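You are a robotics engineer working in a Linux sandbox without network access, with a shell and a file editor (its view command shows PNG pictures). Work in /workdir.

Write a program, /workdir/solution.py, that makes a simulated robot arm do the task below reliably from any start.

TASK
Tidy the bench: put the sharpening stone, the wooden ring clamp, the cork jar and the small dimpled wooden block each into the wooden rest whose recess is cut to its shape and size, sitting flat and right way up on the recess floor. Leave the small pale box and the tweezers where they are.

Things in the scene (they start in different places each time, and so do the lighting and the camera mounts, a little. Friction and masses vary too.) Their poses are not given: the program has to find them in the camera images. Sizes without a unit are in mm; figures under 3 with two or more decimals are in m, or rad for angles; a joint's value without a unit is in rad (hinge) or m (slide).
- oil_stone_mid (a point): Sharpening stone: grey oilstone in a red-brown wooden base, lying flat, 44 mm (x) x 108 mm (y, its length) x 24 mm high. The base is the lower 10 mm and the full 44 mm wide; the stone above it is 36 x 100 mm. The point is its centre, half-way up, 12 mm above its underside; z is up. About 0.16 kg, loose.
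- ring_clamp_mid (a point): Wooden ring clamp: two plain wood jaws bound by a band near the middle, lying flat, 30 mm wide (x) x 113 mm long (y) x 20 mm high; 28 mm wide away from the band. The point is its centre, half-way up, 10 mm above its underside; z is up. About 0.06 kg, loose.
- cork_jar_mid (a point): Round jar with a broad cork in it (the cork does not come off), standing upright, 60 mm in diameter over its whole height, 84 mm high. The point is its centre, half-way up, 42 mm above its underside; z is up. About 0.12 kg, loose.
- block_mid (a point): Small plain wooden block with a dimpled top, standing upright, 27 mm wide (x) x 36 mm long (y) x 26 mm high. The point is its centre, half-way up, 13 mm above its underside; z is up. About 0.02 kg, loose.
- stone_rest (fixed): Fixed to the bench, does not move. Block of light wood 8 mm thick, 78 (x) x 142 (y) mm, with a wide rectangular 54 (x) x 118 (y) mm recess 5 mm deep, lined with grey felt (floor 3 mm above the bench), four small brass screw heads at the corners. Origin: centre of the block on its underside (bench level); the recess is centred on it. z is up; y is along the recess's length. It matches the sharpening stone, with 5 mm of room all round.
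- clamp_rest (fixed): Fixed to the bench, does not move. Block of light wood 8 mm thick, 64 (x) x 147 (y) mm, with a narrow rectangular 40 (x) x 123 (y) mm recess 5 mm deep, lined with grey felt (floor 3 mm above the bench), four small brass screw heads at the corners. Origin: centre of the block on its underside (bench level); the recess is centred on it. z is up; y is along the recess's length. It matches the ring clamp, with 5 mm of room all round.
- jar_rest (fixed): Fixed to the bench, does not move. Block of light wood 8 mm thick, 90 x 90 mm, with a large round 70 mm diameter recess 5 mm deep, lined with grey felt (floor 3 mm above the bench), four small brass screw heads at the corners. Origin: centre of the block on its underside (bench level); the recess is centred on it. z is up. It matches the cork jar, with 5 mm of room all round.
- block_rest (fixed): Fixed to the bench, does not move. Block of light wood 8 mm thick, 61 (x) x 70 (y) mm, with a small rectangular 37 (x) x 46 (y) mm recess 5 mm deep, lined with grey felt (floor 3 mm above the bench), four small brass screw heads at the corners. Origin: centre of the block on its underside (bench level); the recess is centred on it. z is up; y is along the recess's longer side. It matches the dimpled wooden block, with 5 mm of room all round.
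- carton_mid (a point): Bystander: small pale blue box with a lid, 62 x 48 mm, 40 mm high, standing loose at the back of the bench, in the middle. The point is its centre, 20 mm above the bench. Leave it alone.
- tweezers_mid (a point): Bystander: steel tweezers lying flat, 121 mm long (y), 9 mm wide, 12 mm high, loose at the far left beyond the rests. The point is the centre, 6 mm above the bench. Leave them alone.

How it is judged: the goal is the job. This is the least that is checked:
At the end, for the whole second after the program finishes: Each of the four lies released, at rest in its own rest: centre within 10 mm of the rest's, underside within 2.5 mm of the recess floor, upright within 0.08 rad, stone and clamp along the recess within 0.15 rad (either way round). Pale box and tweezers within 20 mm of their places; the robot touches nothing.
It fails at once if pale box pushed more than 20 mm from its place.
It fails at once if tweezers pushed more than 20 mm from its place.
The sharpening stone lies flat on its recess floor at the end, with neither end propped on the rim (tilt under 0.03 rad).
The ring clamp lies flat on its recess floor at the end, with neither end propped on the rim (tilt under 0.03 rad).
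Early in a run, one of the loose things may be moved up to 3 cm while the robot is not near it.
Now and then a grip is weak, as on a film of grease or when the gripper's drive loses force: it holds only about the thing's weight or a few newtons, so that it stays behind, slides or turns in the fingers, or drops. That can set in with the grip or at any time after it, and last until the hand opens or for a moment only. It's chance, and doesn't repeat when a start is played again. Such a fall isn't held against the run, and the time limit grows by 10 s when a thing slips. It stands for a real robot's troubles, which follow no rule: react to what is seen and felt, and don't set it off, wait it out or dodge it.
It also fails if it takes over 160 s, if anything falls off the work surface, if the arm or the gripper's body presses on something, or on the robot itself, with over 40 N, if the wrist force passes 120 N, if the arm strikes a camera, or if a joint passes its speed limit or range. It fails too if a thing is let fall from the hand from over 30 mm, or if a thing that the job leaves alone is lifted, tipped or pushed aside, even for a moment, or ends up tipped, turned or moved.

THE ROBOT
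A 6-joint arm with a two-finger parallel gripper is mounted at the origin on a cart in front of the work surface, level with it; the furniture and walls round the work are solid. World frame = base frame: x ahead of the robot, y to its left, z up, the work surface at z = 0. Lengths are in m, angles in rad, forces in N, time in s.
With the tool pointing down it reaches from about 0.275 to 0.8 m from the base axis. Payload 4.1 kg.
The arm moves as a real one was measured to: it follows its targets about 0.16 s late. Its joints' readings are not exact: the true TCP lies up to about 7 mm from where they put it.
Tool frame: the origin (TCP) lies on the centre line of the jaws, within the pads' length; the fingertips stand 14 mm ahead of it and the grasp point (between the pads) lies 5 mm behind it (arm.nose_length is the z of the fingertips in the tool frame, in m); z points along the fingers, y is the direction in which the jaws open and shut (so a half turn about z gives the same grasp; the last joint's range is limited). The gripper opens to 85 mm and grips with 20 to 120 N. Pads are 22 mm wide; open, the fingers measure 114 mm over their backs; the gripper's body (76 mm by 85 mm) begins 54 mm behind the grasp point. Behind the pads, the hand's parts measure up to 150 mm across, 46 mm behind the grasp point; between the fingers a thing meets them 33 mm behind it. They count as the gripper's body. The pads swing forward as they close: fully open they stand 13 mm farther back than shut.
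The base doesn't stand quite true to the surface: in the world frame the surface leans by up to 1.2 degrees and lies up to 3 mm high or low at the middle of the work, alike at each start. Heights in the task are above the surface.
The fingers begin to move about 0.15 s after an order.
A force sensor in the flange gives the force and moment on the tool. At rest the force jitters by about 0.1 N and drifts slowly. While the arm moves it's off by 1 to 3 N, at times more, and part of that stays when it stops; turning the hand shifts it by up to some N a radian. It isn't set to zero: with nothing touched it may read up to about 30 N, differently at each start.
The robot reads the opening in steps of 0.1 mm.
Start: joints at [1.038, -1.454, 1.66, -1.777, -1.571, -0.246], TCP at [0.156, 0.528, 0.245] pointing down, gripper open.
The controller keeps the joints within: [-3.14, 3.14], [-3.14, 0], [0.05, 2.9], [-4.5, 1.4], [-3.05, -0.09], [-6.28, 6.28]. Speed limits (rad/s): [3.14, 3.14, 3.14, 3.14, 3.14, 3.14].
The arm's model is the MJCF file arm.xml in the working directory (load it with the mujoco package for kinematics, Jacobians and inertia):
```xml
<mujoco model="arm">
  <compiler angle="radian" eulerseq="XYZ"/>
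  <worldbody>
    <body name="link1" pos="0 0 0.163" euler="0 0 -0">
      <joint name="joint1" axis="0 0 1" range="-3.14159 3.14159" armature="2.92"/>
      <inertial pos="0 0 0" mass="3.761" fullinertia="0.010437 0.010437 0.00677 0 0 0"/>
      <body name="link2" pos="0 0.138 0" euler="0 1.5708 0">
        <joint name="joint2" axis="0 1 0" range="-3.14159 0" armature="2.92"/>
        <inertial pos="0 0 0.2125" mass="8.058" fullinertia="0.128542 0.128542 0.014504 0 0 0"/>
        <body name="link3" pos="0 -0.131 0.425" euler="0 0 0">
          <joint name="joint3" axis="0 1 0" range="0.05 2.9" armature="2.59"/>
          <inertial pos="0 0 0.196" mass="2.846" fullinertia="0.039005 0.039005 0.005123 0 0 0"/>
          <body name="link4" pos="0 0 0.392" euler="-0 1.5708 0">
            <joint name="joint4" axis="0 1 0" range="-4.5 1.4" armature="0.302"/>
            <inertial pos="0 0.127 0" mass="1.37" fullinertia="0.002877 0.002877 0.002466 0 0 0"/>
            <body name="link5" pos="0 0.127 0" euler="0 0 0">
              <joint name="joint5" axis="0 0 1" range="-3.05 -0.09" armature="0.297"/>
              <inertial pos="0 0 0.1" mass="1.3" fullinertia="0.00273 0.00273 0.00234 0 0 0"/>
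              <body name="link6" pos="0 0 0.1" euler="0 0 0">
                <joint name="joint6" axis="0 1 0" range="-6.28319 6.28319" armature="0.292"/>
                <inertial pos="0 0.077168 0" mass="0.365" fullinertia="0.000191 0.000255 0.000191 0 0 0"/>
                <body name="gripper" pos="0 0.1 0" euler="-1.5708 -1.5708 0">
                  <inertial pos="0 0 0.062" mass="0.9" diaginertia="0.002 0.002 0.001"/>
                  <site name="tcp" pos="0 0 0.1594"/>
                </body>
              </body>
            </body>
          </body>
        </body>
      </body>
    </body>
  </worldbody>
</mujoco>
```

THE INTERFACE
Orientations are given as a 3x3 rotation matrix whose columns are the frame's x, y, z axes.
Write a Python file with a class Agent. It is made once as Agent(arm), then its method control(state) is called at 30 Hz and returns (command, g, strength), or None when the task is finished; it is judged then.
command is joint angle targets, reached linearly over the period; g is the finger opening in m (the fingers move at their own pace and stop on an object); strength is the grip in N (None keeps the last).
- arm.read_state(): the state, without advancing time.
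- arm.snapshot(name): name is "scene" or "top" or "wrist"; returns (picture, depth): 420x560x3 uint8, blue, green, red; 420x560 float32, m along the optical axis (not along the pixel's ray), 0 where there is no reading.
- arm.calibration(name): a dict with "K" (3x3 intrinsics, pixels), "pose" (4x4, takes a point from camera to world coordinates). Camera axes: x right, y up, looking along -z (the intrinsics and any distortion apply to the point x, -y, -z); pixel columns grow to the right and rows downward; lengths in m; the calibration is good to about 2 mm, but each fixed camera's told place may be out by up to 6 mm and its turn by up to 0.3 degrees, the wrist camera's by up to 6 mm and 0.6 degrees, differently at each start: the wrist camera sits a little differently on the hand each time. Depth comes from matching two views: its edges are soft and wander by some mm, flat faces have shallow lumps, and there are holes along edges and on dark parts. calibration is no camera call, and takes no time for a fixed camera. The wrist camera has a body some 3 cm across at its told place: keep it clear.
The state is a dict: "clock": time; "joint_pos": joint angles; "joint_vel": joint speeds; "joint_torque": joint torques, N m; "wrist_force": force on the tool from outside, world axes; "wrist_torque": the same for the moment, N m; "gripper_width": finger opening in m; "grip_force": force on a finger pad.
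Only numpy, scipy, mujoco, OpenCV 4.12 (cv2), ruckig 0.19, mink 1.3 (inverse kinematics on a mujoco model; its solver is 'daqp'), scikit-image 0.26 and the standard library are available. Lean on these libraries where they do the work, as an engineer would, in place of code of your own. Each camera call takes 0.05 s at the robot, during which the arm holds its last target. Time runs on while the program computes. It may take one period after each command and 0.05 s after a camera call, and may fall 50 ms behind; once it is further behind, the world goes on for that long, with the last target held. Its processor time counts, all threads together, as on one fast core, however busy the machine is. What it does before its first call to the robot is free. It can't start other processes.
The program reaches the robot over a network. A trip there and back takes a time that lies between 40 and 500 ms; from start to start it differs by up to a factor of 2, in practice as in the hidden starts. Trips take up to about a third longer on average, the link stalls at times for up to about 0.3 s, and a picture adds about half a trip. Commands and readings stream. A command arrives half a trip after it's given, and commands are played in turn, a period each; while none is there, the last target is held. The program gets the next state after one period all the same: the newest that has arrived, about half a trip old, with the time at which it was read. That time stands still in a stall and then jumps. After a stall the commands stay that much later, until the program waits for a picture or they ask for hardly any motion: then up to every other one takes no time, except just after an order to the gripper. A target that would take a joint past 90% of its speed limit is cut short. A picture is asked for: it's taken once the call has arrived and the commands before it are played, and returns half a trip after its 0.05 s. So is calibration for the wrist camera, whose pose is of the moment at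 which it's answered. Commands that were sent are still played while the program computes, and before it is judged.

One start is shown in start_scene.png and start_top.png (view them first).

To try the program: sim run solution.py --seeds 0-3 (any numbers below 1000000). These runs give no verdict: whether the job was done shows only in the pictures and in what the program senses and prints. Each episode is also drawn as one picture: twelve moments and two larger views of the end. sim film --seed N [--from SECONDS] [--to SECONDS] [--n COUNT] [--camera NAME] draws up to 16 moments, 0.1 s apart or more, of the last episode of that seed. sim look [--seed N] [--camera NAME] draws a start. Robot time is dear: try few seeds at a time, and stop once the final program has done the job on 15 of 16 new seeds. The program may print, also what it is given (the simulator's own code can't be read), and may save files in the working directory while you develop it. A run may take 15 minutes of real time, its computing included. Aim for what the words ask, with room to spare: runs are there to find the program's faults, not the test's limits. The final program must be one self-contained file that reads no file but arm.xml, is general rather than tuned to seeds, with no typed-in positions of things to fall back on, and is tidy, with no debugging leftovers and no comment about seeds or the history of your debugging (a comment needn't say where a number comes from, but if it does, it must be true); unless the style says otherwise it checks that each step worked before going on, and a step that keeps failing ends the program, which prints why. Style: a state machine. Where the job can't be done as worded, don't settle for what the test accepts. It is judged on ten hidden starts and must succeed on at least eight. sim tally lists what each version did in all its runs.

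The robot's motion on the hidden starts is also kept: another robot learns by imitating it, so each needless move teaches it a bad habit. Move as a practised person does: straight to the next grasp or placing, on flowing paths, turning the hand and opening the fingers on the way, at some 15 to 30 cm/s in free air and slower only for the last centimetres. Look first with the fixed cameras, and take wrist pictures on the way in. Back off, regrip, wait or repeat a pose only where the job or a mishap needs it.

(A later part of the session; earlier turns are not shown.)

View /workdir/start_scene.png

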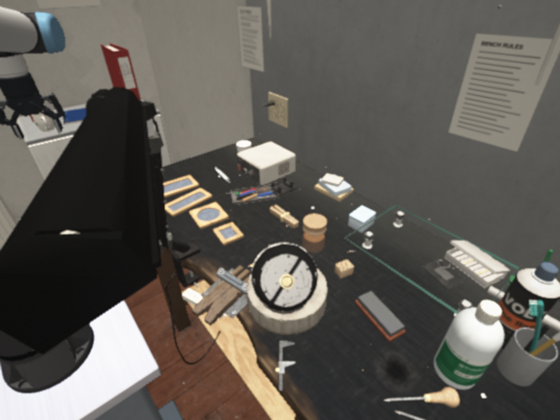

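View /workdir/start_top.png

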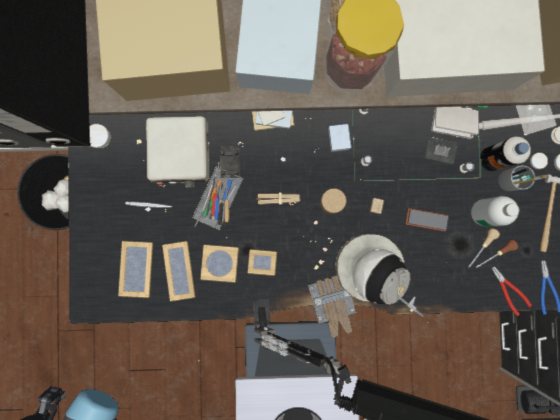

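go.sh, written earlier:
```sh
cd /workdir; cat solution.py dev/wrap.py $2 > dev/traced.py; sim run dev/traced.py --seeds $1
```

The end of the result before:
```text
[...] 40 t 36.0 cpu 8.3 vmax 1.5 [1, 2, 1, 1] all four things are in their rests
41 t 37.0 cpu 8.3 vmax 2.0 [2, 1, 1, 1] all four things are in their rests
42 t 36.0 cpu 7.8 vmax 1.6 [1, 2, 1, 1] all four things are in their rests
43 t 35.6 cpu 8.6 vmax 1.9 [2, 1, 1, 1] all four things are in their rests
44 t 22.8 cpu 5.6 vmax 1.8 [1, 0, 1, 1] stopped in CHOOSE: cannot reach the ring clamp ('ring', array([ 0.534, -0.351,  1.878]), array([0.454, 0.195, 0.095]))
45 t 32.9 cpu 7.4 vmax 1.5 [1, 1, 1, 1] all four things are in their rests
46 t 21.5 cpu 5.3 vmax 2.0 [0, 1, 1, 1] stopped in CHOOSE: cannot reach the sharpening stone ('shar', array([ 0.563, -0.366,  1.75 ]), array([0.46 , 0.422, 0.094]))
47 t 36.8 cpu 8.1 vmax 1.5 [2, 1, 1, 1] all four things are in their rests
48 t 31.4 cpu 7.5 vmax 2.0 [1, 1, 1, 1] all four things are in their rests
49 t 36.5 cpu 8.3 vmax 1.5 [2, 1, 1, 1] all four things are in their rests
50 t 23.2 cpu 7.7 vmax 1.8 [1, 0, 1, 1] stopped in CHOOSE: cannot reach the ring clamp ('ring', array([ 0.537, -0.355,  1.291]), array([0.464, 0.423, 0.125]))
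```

```bash
cd /workdir; cat > dev/fric.py <<'E'

_A2=Agent
class Agent(_A2):
    def line(s,d,T,stop=None):
        T0=s.tool;n=int(T*30);F=[]
        for t in np.linspace(0,1,n):
            q=s.kinematics.solve(frame(np.array(d)*t)@T0);s.q=s.q+wrap(q-s.q);yield
            F.append(s.reading['wrist_force']-s.f0)
            if stop and stop(F[-1]): break
        return np.array(F)
    def press(s,p,az,tilt,tag):
        T=frame(p+UP*.003)@leaning(az,tilt)@frame((PAD_HALF_WIDTH,0,-.014))
        yield from s.follow(s.plan(frame(UP*.02)@T,0.,without=s.item,leave=s.way_out()))
        yield from s.line(-UP*.02,.6)
        for _ in range(15): yield
        s.f0=s.reading['wrist_force'].copy()
        F=yield from s.line(-UP*.007,1.8,lambda f:f[2]>2)
        zc=s.kinematics.tool(s.reading['joint_pos'])[2,3]-T[2,3]+.003
        for _ in range(12): yield
        print(tag,'contact at %.1f, cmd %.1f'%(zc*1e3,(s.tool[2,3]-T[2,3]+.003)*1e3),s.reading['wrist_force']-s.f0)
        h=np.array([np.cos(az),np.sin(az),0]);h[2]=s.world.bench[:2]@h[:2]
        F=yield from s.line(h*.035,1.4)
        print('   N',F[8::4,2].round(1),'\n   mu',(-(F[8::4]@h)/F[8::4,2]).round(2))
        yield from s.line(UP*.03+h*.02,.6)
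        for _ in range(6): yield
    def choose(s):
        for it in s.world.items:
            if not it.shape.long or it.place[1]<-.2: continue
            s.item=it;s.grasp=s.poses.grasp(it,s.world.stand(it.place));yield from s.reach()
            v=s.wrist_view();s.world.anchor(v,it.place);P=v.locate_thing(it.shape,on_plane(v.bench,it.place),.05,1.5,.01);it.place=place_of(P)
            if P[1,0]<0: P=P@frame(yaw=np.pi)
            yield from s.press(apply(P,np.array([[.035,0,it.shape.height]]))[0],place_of(P)[2],1.0,it.shape.name)
            v=s.wrist_view();P2=v.locate_thing(it.shape,on_plane(v.bench,it.place),.05,1.5,.01)
            if P2 is not None: print('   MOVED',(P2-P)[:3,3]*1e3);it.place=place_of(P2)
        yield from s.press(s.world.stand((.525,.0,0))[:3,3],1.2,.9,'bench')
        return State.DONE
E
bash dev/go.sh 0-3 dev/fric.py | grep -v -- '->'
```

```text
seed 0: ran (7.28 s, 0.26 s of it while the program computed)
  peaks (forces smoothed over 0.04 s; joint_speed as a share of its limit): {'wrist_N': 1.23, 'joint_speed': 0.63}
  printed:
    data/r19809590
          choose sharp d [-6.8 -0.7 -0.2] yaw 0.020 tilt 0.004 [0.6187 0.0282 1.3053]
    Traceback (most recent call last):
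      File "/workdir/dev/traced.py", line 1395, in control
        try: r=super().control(st)
               ~~~~~~~~~~~~~~~^^^^
      File "/workdir/dev/traced.py", line 1076, in control
        if next(self.machine, State.DONE) is State.DONE:
           ~~~~^^^^^^^^^^^^^^^^^^^^^^^^^^
      File "/workdir/dev/traced.py", line 1085, in run
        state = outcome if isinstance(outcome, State) else (yield from outcome)
                                                            ^^^^^^^^^^^^^^^^^^
      File "/workdir/dev/traced.py", line 1447, in choose
        yield from s.press(apply(P,np.array([[.035,0,it.shape.height]]))[0],place_of(P)[2],1.0,it.shape.name)
      File "/workdir/dev/traced.py", line 1429, in press
        yield from s.line(-UP*.02,.6)
      File "/workdir/dev/traced.py", line 1423, in line
        F.append(s.reading['wrist_force']-s.f0)
                                          ^^^^
    AttributeError: 'Agent' object has no attribute 'f0'
seed 1: ran (6.92 s, 0.22 s of it while the program computed)
  peaks (forces smoothed over 0.04 s; joint_speed as a share of its limit): {'wrist_N': 1.11, 'joint_speed': 0.33}
  printed:
    data/r19811053
          choose ring  d [12.1  2.9  0.3] yaw 0.018 tilt 0.008 [ 0.6142  0.0253 -1.4216]
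    Traceback (most recent call last):
      File "/workdir/dev/traced.py", line 1395, in control
        try: r=super().control(st)
               ~~~~~~~~~~~~~~~^^^^
      File "/workdir/dev/traced.py", line 1076, in control
        if next(self.machine, State.DONE) is State.DONE:
           ~~~~^^^^^^^^^^^^^^^^^^^^^^^^^^
      File "/workdir/dev/traced.py", line 1085, in run
        state = outcome if isinstance(outcome, State) else (yield from outcome)
                                                            ^^^^^^^^^^^^^^^^^^
      File "/workdir/dev/traced.py", line 1447, in choose
        yield from s.press(apply(P,np.array([[.035,0,it.shape.height]]))[0],place_of(P)[2],1.0,it.shape.name)
      File "/workdir/dev/traced.py", line 1429, in press
        yield from s.line(-UP*.02,.6)
      File "/workdir/dev/traced.py", line 1423, in line
        F.append(s.reading['wrist_force']-s.f0)
                                          ^^^^
    AttributeError: 'Agent' object has no attribute 'f0'
seed 2: ran (7.95 s, 0.33 s of it while the program computed)
  peaks (forces smoothed over 0.04 s; joint_speed as a share of its limit): {'wrist_N': 1.18, 'joint_speed': 0.3}
  printed:
    data/r19809477
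          choose ring  d [ 6.9 -6.   0.3] yaw -0.038 tilt 0.011 [ 0.6395 -0.0939 -1.2966]
    Traceback (most recent call last):
      File "/workdir/dev/traced.py", line 1395, in control
        try: r=super().control(st)
               ~~~~~~~~~~~~~~~^^^^
      File "/workdir/dev/traced.py", line 1076, in control
        if next(self.machine, State.DONE) is State.DONE:
           ~~~~^^^^^^^^^^^^^^^^^^^^^^^^^^
      File "/workdir/dev/traced.py", line 1085, in run
        state = outcome if isinstance(outcome, State) else (yield from outcome)
                                                            ^^^^^^^^^^^^^^^^^^
      File "/workdir/dev/traced.py", line 1447, in choose
        yield from s.press(apply(P,np.array([[.035,0,it.shape.height]]))[0],place_of(P)[2],1.0,it.shape.name)
      File "/workdir/dev/traced.py", line 1429, in press
        yield from s.line(-UP*.02,.6)
      File "/workdir/dev/traced.py", line 1423, in line
        F.append(s.reading['wrist_force']-s.f0)
                                          ^^^^
    AttributeError: 'Agent' object has no attribute 'f0'
seed 3: ran (7.3 s, 0.22 s of it while the program computed)
  peaks (forces smoothed over 0.04 s; joint_speed as a share of its limit): {'wrist_N': 1.07, 'joint_speed': 0.25}
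  printed:
    data/r19809454
          choose sharp d [-0.7 -0.6  0. ] yaw -0.058 tilt 0.001 [ 0.616  -0.1037 -1.2498]
    Traceback (most recent call last):
      File "/workdir/dev/traced.py", line 1395, in control
        try: r=super().control(st)
               ~~~~~~~~~~~~~~~^^^^
      File "/workdir/dev/traced.py", line 1076, in control
        if next(self.machine, State.DONE) is State.DONE:
           ~~~~^^^^^^^^^^^^^^^^^^^^^^^^^^
      File "/workdir/dev/traced.py", line 1085, in run
        state = outcome if isinstance(outcome, State) else (yield from outcome)
                                                            ^^^^^^^^^^^^^^^^^^
      File "/workdir/dev/traced.py", line 1447, in choose
        yield from s.press(apply(P,np.array([[.035,0,it.shape.height]]))[0],place_of(P)[2],1.0,it.shape.name)
      File "/workdir/dev/traced.py", line 1429, in press
        yield from s.line(-UP*.02,.6)
      File "/workdir/dev/traced.py", line 1423, in line
        F.append(s.reading['wrist_force']-s.f0)
                                          ^^^^
    AttributeError: 'Agent' object has no attribute 'f0'
seed 0 drawn, picture: /workdir/pics/film_20_0.png
seed 1 drawn, picture: /workdir/pics/film_20_1.png
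seed 2 drawn, picture: /workdir/pics/film_20_2.png
seed 3 drawn, picture: /workdir/pics/film_20_3.png
4 run
```

```bash
cd /workdir && sed -n 1,700p solution.py
```

```bash
cd /workdir && sed -n 700,1400p solution.py
```

```bash
cd /workdir && cat dev/fric.py dev/wrap.py dev/go.sh dev/plan.py dev/ed.py; sim tally | tail -40
```

View /workdir/start_scene.png

View /workdir/start_top.png

```text
"""Tidy the bench: put the stone, the clamp, the jar and the block into their rests.

A work lamp stands between the arm and the right half of the bench, so the hand cannot point
straight down there. Each grasp therefore leans as far as the lamp demands, and each path is bent
until the whole arm is clear. A thing that can only be reached by its end is first fetched nearer
and then gripped again.

The top camera finds the things, the rests and the clutter. The wrist camera measures a thing just
before it is gripped, the thing and its rest just before it is lowered, and both again once it is
let go. Agent, at the end of the file, is the state machine.

Lengths are in m and angles in rad. A frame is a 4x4 matrix in the base frame; that of a thing or
a rest has its origin in the middle of the underside, x along the length and z up.
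"""
from dataclasses import dataclass
from enum import Enum, auto

import cv2
import mujoco
import numpy as np
import ruckig
from scipy import ndimage
from scipy.interpolate import BSpline
from scipy.optimize import least_squares
from scipy.spatial.transform import Rotation

cv2.setNumThreads(1)

PERIOD = 1 / 30
UP = np.array([0.0, 0.0, 1.0])

FULL_OPENING = 0.085
PAD_HALF_WIDTH = 0.011
PAD_HEEL = -0.0364          # tool z of the pads' rear ends, fully open
GRIP_FORCE = 45.0
CONTACT_FORCE = 10.0
TRAVEL_SPEED = 0.28
CARRY_SPEED = 0.24
JOINT_SPEEDS = np.array([0.9, 0.9, 1.1, 1.5, 1.5, 2.0])

REST_HEIGHT = 0.008
RECESS_FLOOR = 0.003
RECESS_ROOM = 0.005
MAX_TRIES = 3

# The cell's fixtures. The depth pictures miss the glass and place the lamp too roughly for the
# gap the arm must use, so these were surveyed beforehand.
LAMP_RODS = (((0.280, 0.075, 0.050), (0.272, -0.058, 0.385), 0.018),
             ((0.274, -0.066, 0.385), (0.273, -0.075, 0.440), 0.019),
             ((0.273, -0.070, 0.440), (0.220, -0.070, 0.460), 0.014),
             ((0.222, -0.110, 0.460), (0.122, -0.440, 0.490), 0.030))
# Lines in the plane of joints 1 and 2, each with the free side on its left.
UPPER_ARM_LIMIT = ((-0.378, -0.500), (-0.4427, -0.6174))
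ELBOW_LIMITS = (((-0.432, -0.6243), (-0.364, -0.6372)),
                ((-0.270, -0.655), (-0.195, -0.760)),
                ((-0.195, -0.760), (-0.195, -1.000)))
LAMP_LEVER = 0.3            # m of travel at the lamp per rad of joint 1 or 2
GLASS_RISER = (0.782, -0.320, 0.0, 0.125, 0.165, 0.042)     # x, y, yaw, half sizes, height
BACK_WALL_X = 0.895


class Failure(Exception):
    """The job cannot go on; the message says why."""


@dataclass(frozen=True)
class Shape:
    """A thing and its rest. Sizes are (length, width)."""
    name: str
    size: tuple
    height: float
    face: tuple             # the top face
    face_height: float
    rest_size: tuple
    grip_width: float
    pad_heights: tuple      # range for the pads' lowest corner, above the underside
    wooden: bool = True
    round: bool = False
    taper: float = 0.0      # share of its width that the top face loses per m towards +x
    face_shift: float = 0.0

    def off_face(self, x, y):
        """How far points lie outside the top face; negative within it."""
        x = x - self.face_shift
        return outside(x, y / np.maximum(1 - self.taper * x, 0.5), self.face, self.round)

    @property
    def long(self):
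        return self.size[0] > FULL_OPENING

    @property
    def recess(self):
        return tuple(side + 2 * RECESS_ROOM for side in self.size)


SHAPES = (
    Shape("sharpening stone", size=(0.108, 0.044), height=0.024, face=(0.100, 0.036),
          face_height=0.0243, rest_size=(0.142, 0.078), grip_width=0.036,
          pad_heights=(0.0115, 0.018), wooden=False),
    Shape("ring clamp", size=(0.113, 0.030), height=0.020, face=(0.1095, 0.0225),
          face_height=0.019, rest_size=(0.147, 0.064), grip_width=0.028,
          pad_heights=(0.008, 0.014), taper=3.25, face_shift=0.002),
    Shape("cork jar", size=(0.060, 0.060), height=0.084, face=(0.060, 0.060),
          face_height=0.084, rest_size=(0.090, 0.090), grip_width=0.060,
          pad_heights=(0.030, 0.054), round=True),
    Shape("dimpled block", size=(0.036, 0.027), height=0.026, face=(0.036, 0.027),
          face_height=0.0266, rest_size=(0.070, 0.061), grip_width=0.027,
          pad_heights=(0.009, 0.017)),
)


@dataclass(eq=False)
class Item:
    """What is known of one thing. Places are (x, y, yaw)."""
    shape: Shape
    place: np.ndarray
    rest: np.ndarray
    seated: bool = False
    tries: int = 0


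# ---------------------------------------------------------------------------- geometry

def frame(position=(0.0, 0.0, 0.0), yaw=0.0, pitch=0.0):
    """The frame, or stack of frames, at a position, turned about z and then about its y."""
    position = np.asarray(position, float)
    shape = np.broadcast_shapes(position.shape[:-1], np.shape(yaw), np.shape(pitch))
    result = np.zeros(shape + (4, 4))
    cy, sy, cp, sp = np.cos(yaw), np.sin(yaw), np.cos(pitch), np.sin(pitch)
    for row, entries in enumerate(((cy * cp, -sy, cy * sp), (sy * cp, cy, sy * sp), (-sp, 0, cp))):
        for column, entry in enumerate(entries):
            result[..., row, column] = entry
    result[..., :3, 3] = position
    result[..., 3, 3] = 1.0
    return result


def vectors(x, y, z):
    return np.stack(np.broadcast_arrays(x, y, z), -1)


def apply(pose, points):
    """Points (..., n, 3) carried by a frame or a stack of frames."""
    return points @ np.swapaxes(pose[..., :3, :3], -1, -2) + pose[..., None, :3, 3]


def place_of(pose):
    return np.array([pose[0, 3], pose[1, 3], np.arctan2(pose[1, 0], pose[0, 0])])


def tilt_between(first, second):
    return np.arccos(np.clip(first[:3, 2] @ second[:3, 2], -1.0, 1.0))


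def wrap(angle):
    return (angle + np.pi) % (2 * np.pi) - np.pi


def ramp(value, zero, one):
    return np.clip((value - zero) / (one - zero), 0.0, 1.0)


def smoothstep(value, zero, one):
    share = ramp(value, zero, one)
    return share * share * (3 - 2 * share)


def outline(size, is_round, step):
    """Points round a centred rectangle or circle, and their outward normals."""
    if is_round:
        angles = np.linspace(0, 2 * np.pi, round(np.pi * size[0] / step), endpoint=False)
        normals = vectors(np.cos(angles), np.sin(angles), 0.0)
        return normals * size[0] / 2, normals
    points, normals = [], []
    for normal, (across, along) in (((1, 0), size), ((0, 1), size[::-1])):
        run = np.linspace(-1, 1, max(round(along / step), 2)) * (along / 2 - 0.003)
        side = vectors(normal[0] * across / 2 + normal[1] * run,
                       normal[1] * across / 2 + normal[0] * run, 0.0)
        points += [side, -side]
        normals += [np.tile((*normal, 0.0), (len(run), 1)) * sign for sign in (1, -1)]
    return np.vstack(points), np.vstack(normals)


def outside(x, y, size, is_round=False):
    """How far points lie outside a centred rectangle or circle; negative within it."""
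    if is_round:
        return np.hypot(x, y) - size[0] / 2
    return np.maximum(abs(x) - size[0] / 2, abs(y) - size[1] / 2)


def to_segment(points, start, end):
    span = end - start
    along = ((points - start) * span).sum(-1) / (span * span).sum(-1)
    return np.linalg.norm(points - start - np.clip(along, 0, 1)[..., None] * span, axis=-1)


def fit_plane(points, tolerances):
    """Coefficients (a, b, c) of z = ax + by + c, with ever fewer outliers; None if too few."""
    terms = np.c_[points[:, :2], np.ones(len(points))]
    plane = np.array([0.0, 0.0, np.median(points[:, 2]) if len(points) else 0.0])
    for tolerance in tolerances:
        near = abs(terms @ plane - points[:, 2]) < tolerance
        if near.sum() < 30:
            return None
        plane = np.linalg.lstsq(terms[near], points[near, 2], rcond=None)[0]
    return plane


def on_plane(plane, place=(0.0, 0.0, 0.0)):
    """The frame that stands on a plane at (x, y, yaw)."""
    pose = frame((*place[:2], plane @ (*place[:2], 1.0)), place[2])
    normal = np.array([-plane[0], -plane[1], 1.0])
    normal /= np.linalg.norm(normal)
    side = np.cross(normal, pose[:3, 0])
    side /= np.linalg.norm(side)
    pose[:3, :3] = np.c_[np.cross(side, normal), side, normal]
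    return pose


# ---------------------------------------------------------------------------- seeing

class View:
    """One colour and depth picture, with the bench plane fitted to it."""

    def __init__(self, picture, depth, intrinsics, pose, bench, noise):
        self.picture, self.depth = picture.astype(np.float32), depth
        self.intrinsics, self.pose, self.noise = intrinsics, pose, noise
        self.points = cv2.transform(self.unproject(depth, intrinsics), pose[:3])
        self.known = depth > 0

        points, colours = (image[::5, ::5][self.known[::5, ::5]]
                           for image in (self.points, self.picture))
        points[:, 2] -= points[:, :2] @ bench[:2] + bench[2]
        near = (abs(points[:, 2]) < 0.025) & (
            np.linalg.norm(points[:, :2] - pose[:2, 3], axis=1) < 0.15 + 0.5 * pose[2, 3])
        if near.sum() < 100:
            raise Failure("the bench is not in the picture")
        shade = colours.sum(1)
        near &= shade < 1.5 * np.percentile(shade[near], 25)
        plane = fit_plane(points[near], noise * np.array([3.0, 2.0, 1.5, 1.5]) + (0.004, 0, 0, 0))
        if plane is None:
            raise Failure("the bench is not in the picture")
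        self.bench = bench + plane

        blue, green, red = cv2.split(self.picture / np.median(colours[near], axis=0))
        brightness = (blue + green + red) / 3
        warmth = (red - blue) / (red + blue + 0.01)
        glare = picture[..., 2] > 250
        self.wood = np.maximum(ramp(warmth, 0.04, 0.10), glare) * ramp(brightness, 1.3, 1.8)
        self.grey = ramp(warmth, 0.16, 0.10) * ramp(brightness, 1.2, 1.5)

    @staticmethod
    def unproject(depth, intrinsics):
        rows, columns = (axis.astype(np.float32) for axis in np.ogrid[:len(depth), :len(depth.T)])
        (fx, _, cx), (_, fy, cy) = intrinsics[:2].tolist()
        return cv2.merge([(columns - cx) / fx * depth, (cy - rows) / fy * depth, -depth])

    def within(self, pose):
        """The points in a frame's own coordinates."""
        return cv2.transform(self.points, np.linalg.inv(pose)[:3])

    def hide_hand(self, tool, opening):
        x, y, z = cv2.split(self.within(tool))
        fingers = (abs(y) > opening / 2 - 0.001) & (z < fingertip(opening) + 0.002)
        hand = (fingers & (abs(x) < 0.015)) | ((z < -0.045) & (x > -0.015) & (x < 0.024))
        self.known &= cv2.dilate((hand & self.known).astype(np.uint8), np.ones((5, 5))) == 0

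    def sample(self, image, points):
        """An image's values at a grid of points (rows, columns, 3), and the points' depths."""
        local = cv2.transform(points.astype(np.float32), np.linalg.inv(self.pose)[:3])
        depth = np.maximum(-local[..., 2], 1e-3)
        (fx, _, cx), (_, fy, cy) = self.intrinsics[:2].tolist()
        return cv2.remap(image.astype(np.float32, copy=False), cx + fx * local[..., 0] / depth,
                         cy - fy * local[..., 1] / depth, cv2.INTER_LINEAR), depth

    def match(self, evidence, pose, template, size, reach, turn, cell):
        """Slide and turn a template in a frame's xy plane. Returns (best frame, score).

        evidence runs from -1/2 (not the thing) over 0 (unknown) to 1/2; template(x, y) gives the
        masks of the cells that should, and should not, be the thing. A perfect fit scores 1.
        """
        margin = round((np.hypot(*size) / 2 + 0.01) / cell)
        xs, ys = (np.arange(-half, half + 1) * cell
                  for half in np.round(np.ones(2) * reach / cell).astype(int) + margin)
        ortho = self.sample(evidence, apply(pose, vectors(xs[:, None], ys, 0.0)))[0]
        thing, surround = template(*(np.mgrid[-margin:margin + 1, -margin:margin + 1] * cell))
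        upright = (thing / thing.sum() - surround / surround.sum()).astype(np.float32)
        step = min(3 * cell / size[0], 0.25)
        best, best_score = pose, -np.inf
        for yaw in np.linspace(-turn, turn, 1 + 2 * int(np.ceil(turn / step))):
            turning = cv2.getRotationMatrix2D((margin, margin), np.degrees(yaw), 1.0)
            kernel = cv2.warpAffine(upright, turning, upright.shape)
            scores = cv2.matchTemplate(ortho, kernel, cv2.TM_CCORR)
            _, score, _, (column, row) = cv2.minMaxLoc(scores)
            if score > best_score:
                shift = (xs[row + margin], ys[column + margin], 0.0)
                best, best_score = pose @ frame(shift, yaw), score
        return best, best_score

    def snap(self, pose, edges):
        """Shift and turn a frame in its xy plane until its edges lie on those in the picture.

        Each edge is (points, outward normals, height of the wall below it, image that is brighter
        inside). Returns None if too little of them is seen.
        """
        for reach in (0.005, 0.003, 0.002):
            offsets = np.linspace(-reach, reach, 33)
            eye = np.linalg.solve(pose, self.pose[:, 3])[:3]
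            rows, errors = [], []
            for points, normals, wall, image in edges:
                probes = apply(pose, points[:, None] + normals[:, None] * [[-0.004], [0.004]])
                seen, expected = self.sample(self.depth, probes)
                known = self.sample(self.known, probes)[0] > 0.99
                hidden = (seen[:, 1] > 0.5 * expected[:, 1]) & (seen[:, 1] < expected[:, 1] - 0.008)
                visible = known[:, 0] & (abs(seen - expected)[:, 0] < 0.008) & ~hidden
                facing = ((eye - points) * normals).sum(1) > 0
                border = points - np.outer(facing * wall, UP)
                profiles = self.sample(
                    image, apply(pose, border[:, None] + normals[:, None] * offsets[:, None]))[0]
                drop = -ndimage.gaussian_filter1d(profiles, 0.0004 / (offsets[1] - offsets[0]),
                                                  axis=1, order=1, mode="nearest")
                steepest = drop.argmax(1)
                visible &= (np.ptp(profiles, axis=1) > 15) & (steepest > 0) & (steepest < 32)
                moment = np.cross(points, normals)[:, 2] / 0.05
                rows.append(np.c_[normals[:, :2], moment][visible])
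                errors.append(offsets[steepest][visible])
            rows, errors = np.vstack(rows), np.concatenate(errors)
            step = np.zeros(3)
            for spread in (0.003, 0.0015, 0.0007, 0.0007):
                weights = 1 / (1 + ((errors - rows @ step) / spread) ** 2)
                normal_matrix = rows.T * weights @ rows
                step = np.linalg.solve(normal_matrix + 0.1 * np.eye(3), rows.T * weights @ errors)
            pose = pose @ frame((*step[:2], 0.0), step[2] / 0.05)
        return pose if np.linalg.eigvalsh(normal_matrix[:2, :2])[0] > 2.5 else None

    def match_thing(self, shape, pose, reach, turn, cell, slack, by_colour=True):
< truncated lines 337-406 >
...s, near a place or anywhere in reach: ((x, y, yaw), score)."""
        if place is None:
            place, reach = (0.55, 0.0, 0.0), np.array([0.25, 0.55])
        pose, _ = matcher(on_plane(self.bench, place), reach, np.pi / 2, 0.005)
        pose, score = matcher(pose, 0.008, doubt, 0.002)
        return place_of(pose), score

    def spot_thing(self, shape, place=None, reach=None):
        return self.spot(lambda *search: self.match_thing(shape, *search, 0.008), place, reach,
                         0.2 if shape.long else np.pi / 2)

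    def spot_rest(self, shape):
        return self.spot(lambda *search: self.match_rest(shape, *search))


def camera_offset(depth, intrinsics, mount, opening):
    """How far the wrist camera sits from its told place, judged by where it sees the open pads."""
    x, y, z = apply(mount, View.unproject(depth, intrinsics)[(depth > 0) & (depth < 0.17)]).T
    pads = (abs(abs(y) - 0.045) < 0.014) & (z > -0.028) & (z < -0.008)
    if pads.sum() < 500:
        raise Failure("the wrist camera does not see the pads")
    edge = np.median(x[pads & (x > np.percentile(x[pads], 98) - 0.0015)])
    faces = pads & (x < edge - 0.008) & (x > edge - 0.016)
    middle = (np.median(y[faces & (y > 0)]) + np.median(y[faces & (y < 0)])) / 2
    heels = ((abs(abs(y - middle) - opening / 2 - 0.002) < 0.0012) & (abs(x - edge + 0.005) < 0.003)
             & (abs(z - PAD_HEEL) < 0.009))
    return np.array([PAD_HALF_WIDTH - edge, -middle, PAD_HEEL - np.median(z[heels])])


# ---------------------------------------------------------------------------- the arm

def fingertip(opening):
    """Tool z of the fingertips, which swing back on their links as the hand opens."""
    link, inset = 0.05715, 0.0058
    return 0.014 + np.sqrt(link ** 2 - (opening / 2 - inset) ** 2) - np.sqrt(link ** 2 - inset ** 2)


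def hand_spheres(opening):
    """Centres (..., n, 3) in the tool frame and radii of spheres that fill the gripper."""
    half, tip = np.asarray(opening) / 2, fingertip(np.asarray(opening))
    knuckle = 0.040 + 0.5 * half
    quarter = ((0.007, half + 0.004, tip - 0.004, 0.004),
               (0.004, half + 0.007, tip - 0.022, 0.007),
               (0.003, half + 0.008, tip - 0.046, 0.012),
               (0.000, knuckle, 0.5 * tip - 0.058, 0.013),
               (0.009, 0.012 + 0.5 * half, 0.5 * tip - 0.064, 0.010),
               (0.008, 0.024, -0.088, 0.020))
    spheres = [(sx * x, sy * y, z, radius) for x, y, z, radius in quarter
               for sx in ((-1, 1) if x else (1,)) for sy in (-1, 1)]
    spheres += [(0.0, 0.0, -0.110, 0.036), (0.0, 0.0, -0.130, 0.0375), (0.0, 0.0, -0.155, 0.0385),
                (0.0, 0.0, -0.185, 0.039)]
    return (np.stack([vectors(x + 0 * half, y, z) for x, y, z, _ in spheres], -2),
            np.array([sphere[3] for sphere in spheres]))


class Kinematics:
    """Forward and closed-form inverse kinematics of arm.xml for many poses at once."""

    def __init__(self):
        model = mujoco.MjModel.from_xml_path("arm.xml")
        self.limits = model.jnt_range.copy()
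        self.axes = model.jnt_axis.argmax(1)
        self.links = frame(model.body_pos[1:])
        self.links[:, :3, :3] = Rotation.from_quat(model.body_quat[1:], scalar_first=True).as_matrix()
        self.links[6] = self.links[6] @ frame(model.site("tcp").pos)
        offsets = model.body_pos[1:]
        self.shoulder, self.upper, self.fore, self.wrist = offsets[[0, 2, 3, 5], 2]
        self.sideways = offsets[:6, 1].sum()
        self.hand = offsets[6, 1] + model.site("tcp").pos[2]

    def frames(self, q):
        """The frames of the six links and the tool, as a list."""
        chain, pose = [], np.eye(4)
        for link, axis, angle in zip(self.links, self.axes, np.moveaxis(q, -1, 0)):
            pose = pose @ link @ (frame(yaw=angle) if axis == 2 else frame(pitch=angle))
            chain.append(pose)
        return chain + [pose @ self.links[6]]

    def tool(self, q):
        return self.frames(q)[-1]

    def solve(self, tool):
        """Joint angles with the elbow up; a pose out of reach gives a straight elbow."""
        axis = tool[..., :3, 2]
        centre = tool[..., :3, 3] - self.hand * axis
        radius = np.maximum(np.hypot(centre[..., 0], centre[..., 1]), self.sideways)
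        q1 = np.arctan2(centre[..., 1], centre[..., 0]) - np.arcsin(self.sideways / radius)
        ahead, left = vectors(np.cos(q1), np.sin(q1), 0.0), vectors(-np.sin(q1), np.cos(q1), 0.0)
        q5 = -np.arccos(np.clip((axis * left).sum(-1), -1, 1))
        pitch = np.arctan2(axis[..., 2], -(axis * ahead).sum(-1))
        link = -ahead * np.sin(pitch)[..., None] - UP * np.cos(pitch)[..., None]
        wrist = centre - self.wrist * link
        out, rise = (wrist * ahead).sum(-1), wrist[..., 2] - self.shoulder
        q3 = np.arccos(np.clip((out ** 2 + rise ** 2 - self.upper ** 2 - self.fore ** 2)
                               / (2 * self.upper * self.fore), -1, 1))
        q2 = -np.arctan2(rise, out) - np.arctan2(self.fore * np.sin(q3),
                                                 self.upper + self.fore * np.cos(q3))
        q4 = wrap(pitch - q2 - q3 + np.pi / 2) - np.pi / 2
        side = tool[..., :3, 0]
        q6 = np.arctan2((side * np.cross(axis, link)).sum(-1), (side * link).sum(-1))
        return np.stack([q1, q2, q3, q4, q5, q6], -1)


class World:
    """The obstacles, and the arm's clearance from them and from itself."""

    CELL = 0.006
    CORNER = np.array([0.29, -0.66, 0.0])
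    CELLS = (104, 220, 44)
    LAMP_CELL = 0.008
    LAMP_CORNER = np.array([0.0, -0.6, 0.0])
    # Spheres on the forearm and the wrist: link index, centres, radius.
    ARM = ((2, vectors(0.0, 0.0, np.linspace(0.09, 0.39, 9)), 0.038),
           (3, vectors(0.0, np.array([-0.02, 0.06, 0.127]), 0.0), 0.042),
           (4, np.array([(0, 0, -0.02), (0, 0, 0.05), (0, -0.02, 0.1), (0, 0.03, 0.1)]), 0.042))
    CAMERA_RADIUS = 0.016

    def __init__(self, kinematics):
        self.kinematics = kinematics
        self.bench = np.zeros(3)
        self.camera = None
        self.clutter = None
        self.items = []
        grid = np.moveaxis(np.indices((80, 130, 85)), 0, -1) * self.LAMP_CELL + self.LAMP_CORNER
        self.lamp = np.min([to_segment(grid, np.array(start), np.array(end)) - radius
                            for start, end, radius in LAMP_RODS], axis=0)

    def map_clutter(self, view):
        """Build a distance field of all that stands on the bench, except the four things."""
        height = view.within(on_plane(view.bench))[..., 2]
        unsure = cv2.dilate((view.known & (abs(height) > 0.3)).astype(np.uint8), np.ones((13, 13)))
        raised = view.known & (unsure == 0) & (cv2.medianBlur(height * view.known, 5) > 0.012)
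        points, height = view.points[raised], height[raised]
        keep = np.ones(len(points), bool)
        for item in self.items:
            for place, size, is_round, blur in (
                    (item.place, item.shape.size, item.shape.round, 0.012 + item.shape.height / 6),
                    (item.rest, item.shape.rest_size, False, 0.006)):
                x, y, _ = apply(np.linalg.inv(on_plane(view.bench, place)), points).T
                keep &= outside(x, y, size, is_round) > blur
        cells = np.round((points[keep, :2] - self.CORNER[:2]) / self.CELL).astype(int)
        mapped = ((cells >= 0) & (cells < self.CELLS[:2])).all(1)
        tops = np.full(self.CELLS[:2], -1.0, np.float32)
        np.maximum.at(tops, tuple(cells[mapped].T), height[keep][mapped])
        tops = cv2.morphologyEx(tops, cv2.MORPH_CLOSE, np.ones((3, 3)))

        levels = np.arange(self.CELLS[2], dtype=np.float32) * self.CELL
        flat = np.array([cv2.distanceTransform((tops < level).astype(np.uint8), cv2.DIST_L2, 5)
                         for level in levels]).clip(0, 100) * np.float32(self.CELL)
        squares = flat ** 2
        field = np.array([(squares[:k + 1] + (level - levels[:k + 1, None, None]) ** 2).min(0)
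                          for k, level in enumerate(levels)]) ** 0.5
        self.clutter = np.moveaxis(np.where(flat > 0, field, levels[:, None, None] - tops), 0, -1)

    def stand(self, place):
        return on_plane(self.bench, place)

    def anchor(self, view, place):
        """Take over the bench's height at a place from a close view."""
        self.bench = self.bench + UP * ((view.bench - self.bench) @ (*place[:2], 1.0))

    def height(self, points):
        return points[..., 2] - points[..., :2] @ self.bench[:2] - self.bench[2]

    def distance(self, points, without):
        """From points to the nearest obstacle but the bench, leaving out one item's thing."""
        shape, points = points.shape[:-1], points.reshape(-1, 3)
        x, y, z = level = np.array([points[:, 0], points[:, 1], self.height(points)], np.float32)
        result = np.minimum(
            ndimage.map_coordinates(self.clutter, (level - self.CORNER[:, None]) / self.CELL,
                                    order=1, mode="nearest") - self.CELL / 2,
            ndimage.map_coordinates(self.lamp, ((points - self.LAMP_CORNER) / self.LAMP_CELL).T,
                                    order=1, mode="nearest"))
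        result = np.minimum(result, BACK_WALL_X - x)

        boxes = [(*GLASS_RISER, 0.0)]
        for item in self.items:
            boxes.append((*item.rest, *np.divide(item.shape.rest_size, 2), REST_HEIGHT, 0.0))
            if item is not without:
                rounding = item.shape.size[0] / 2 * item.shape.round
                boxes.append((*item.place, *(np.divide(item.shape.size, 2) - rounding),
                              item.shape.height + RECESS_FLOOR * item.seated, rounding))
        for cx, cy, yaw, length, width, top, rounding in np.array(boxes, np.float32):
            near = np.flatnonzero(z < top + 0.07)
            dx, dy, above = x[near] - cx, y[near] - cy, z[near] - top
            cos, sin = np.cos(yaw), np.sin(yaw)
            beside = np.sqrt(np.maximum(abs(cos * dx + sin * dy) - length, 0) ** 2
                             + np.maximum(abs(cos * dy - sin * dx) - width, 0) ** 2) - rounding
            gap = np.where(beside > 0, np.sqrt(beside ** 2 + np.maximum(above, 0) ** 2), above)
            result[near] = np.minimum(result[near], gap)
        return result.reshape(shape)

    def clearances(self, q, opening, without=None, load=None):
        """The gaps (..., n) left at joint angles q, and the gap (n) that is comfortable for each.

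        The first five gaps are the upper arm's and the elbow's from the lamp, the camera's and the
        hand's from the arm, and the joints' from their limits. Those of the spheres on arm and
        hand follow, then those of the load's points, given in the tool frame.
        """
        def left_of(line):
            start, end = np.array(line)
            normal = (end - start)[::-1] * (-1, 1) / np.linalg.norm(end - start)
            return (q[..., :2] - start) @ normal * LAMP_LEVER

        frames = self.kinematics.frames(q)
        hand, hand_radii = hand_spheres(opening)
        parts = [(frames[link], centres, np.full(len(centres), radius))
                 for link, centres, radius in self.ARM]
        parts += [(frames[6], self.camera[None], [self.CAMERA_RADIUS]), (frames[6], hand, hand_radii)]
        if load is not None:
            parts.append((frames[6], load, np.zeros(len(load))))
        placed = [apply(pose, centres) for pose, centres, _ in parts]
        points = np.concatenate(placed, -2)
        gaps = (np.minimum(self.distance(points, without), self.height(points))
                - np.concatenate([radii for _, _, radii in parts]))

        def from_arm(centres):
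            forearm, housing = placed[0], placed[1]
            return np.minimum(to_segment(centres, forearm[..., :1, :], forearm[..., -1:, :]),
                              to_segment(centres, housing[..., :1, :], housing[..., -1:, :])) - 0.04

        low, high = self.kinematics.limits.T
        special = np.stack([
            left_of(UPPER_ARM_LIMIT) - 0.0015,
            np.max([left_of(line) for line in ELBOW_LIMITS], axis=0) - 0.0015,
            from_arm(placed[3])[..., 0] - self.CAMERA_RADIUS,
            (from_arm(placed[4][..., -8:-2, :]) - hand_radii[-8:-2]).min(-1),
            (np.minimum(q - low, high - q).min(-1) - 0.05) * 0.1], -1)
        comfort = np.r_[0.012, 0.012, 0.012, 0.008, 0.015, np.full(9, 0.013),
                        np.full(gaps.shape[-1] - 9, 0.018)]
        return np.concatenate([special, gaps], -1), comfort

    def crowding(self, tool, opening, without):
        """A cost for tool frames: 0 with room to spare, a few if tight, above 100 if blocked."""
        gaps, comfort = self.clearances(self.kinematics.solve(tool), opening, without)
        tightness = (np.maximum(1 - gaps / comfort, 0) ** 2)
        overlap = np.maximum(-gaps, 0).sum(-1)
        return (tightness[..., :5].sum(-1) + 2 * tightness[..., 5:].max(-1)
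                + (overlap > 0) * BLOCKED + 5000 * overlap)


# ---------------------------------------------------------------------------- choosing poses

BLOCKED = 100.0
REGRIP_COST = 8.0
EASY_TILT = 0.5


def minimise(cost, low, high, start=None):
    """The best parameters in a box and their cost, by sampling ever closer round the best ones."""
    rng = np.random.default_rng(0)
    low, high = np.array(low), np.array(high)
    if start is None:
        samples, rounds = rng.uniform(low, high, (300, len(low))), 7
    else:
        samples, rounds = rng.normal(start, 0.06 * (high - low), (100, len(low))), 5
        samples[0] = start
    best, costs = np.empty((0, len(low))), np.empty(0)
    for _ in range(rounds):
        samples = samples.clip(low, high)
        best, costs = np.vstack([best, samples]), np.r_[costs, cost(*samples.T)]
        order = costs.argsort()[:10]
        best, costs = best[order], costs[order]
        first, second = best[rng.integers(10, size=(2, 70))]
        samples = (best[rng.integers(4, size=70)] + 0.8 * (first - second)
                   + rng.normal(0, 0.012 * (high - low), first.shape))
    return best[0], costs[0]


def leaning(heading, tilt):
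    """The hand leaning from the vertical towards a heading, jaws level and camera on top."""
    return frame(yaw=heading, pitch=tilt) @ frame(pitch=np.pi)


def lean_of(tool):
    """The heading towards which a hand with its camera on top leans."""
    return np.arctan2(tool[1, 1], tool[0, 1]) - np.pi / 2


def pads_at(shape, corner, heading, tilt):
    """The leaning tool frame whose pads, shut on a thing, have their lowest corner at a point."""
    return frame(corner) @ leaning(heading, tilt) @ frame(
        (PAD_HALF_WIDTH, 0.0, -fingertip(shape.grip_width)))


@dataclass
class Grasp:
    """A way to grip a thing: the tool frames before and after the fingers shut."""
    tool: np.ndarray
    shut_tool: np.ndarray
    opening: float
    by_end: bool
    settings: np.ndarray
    cost: float
```

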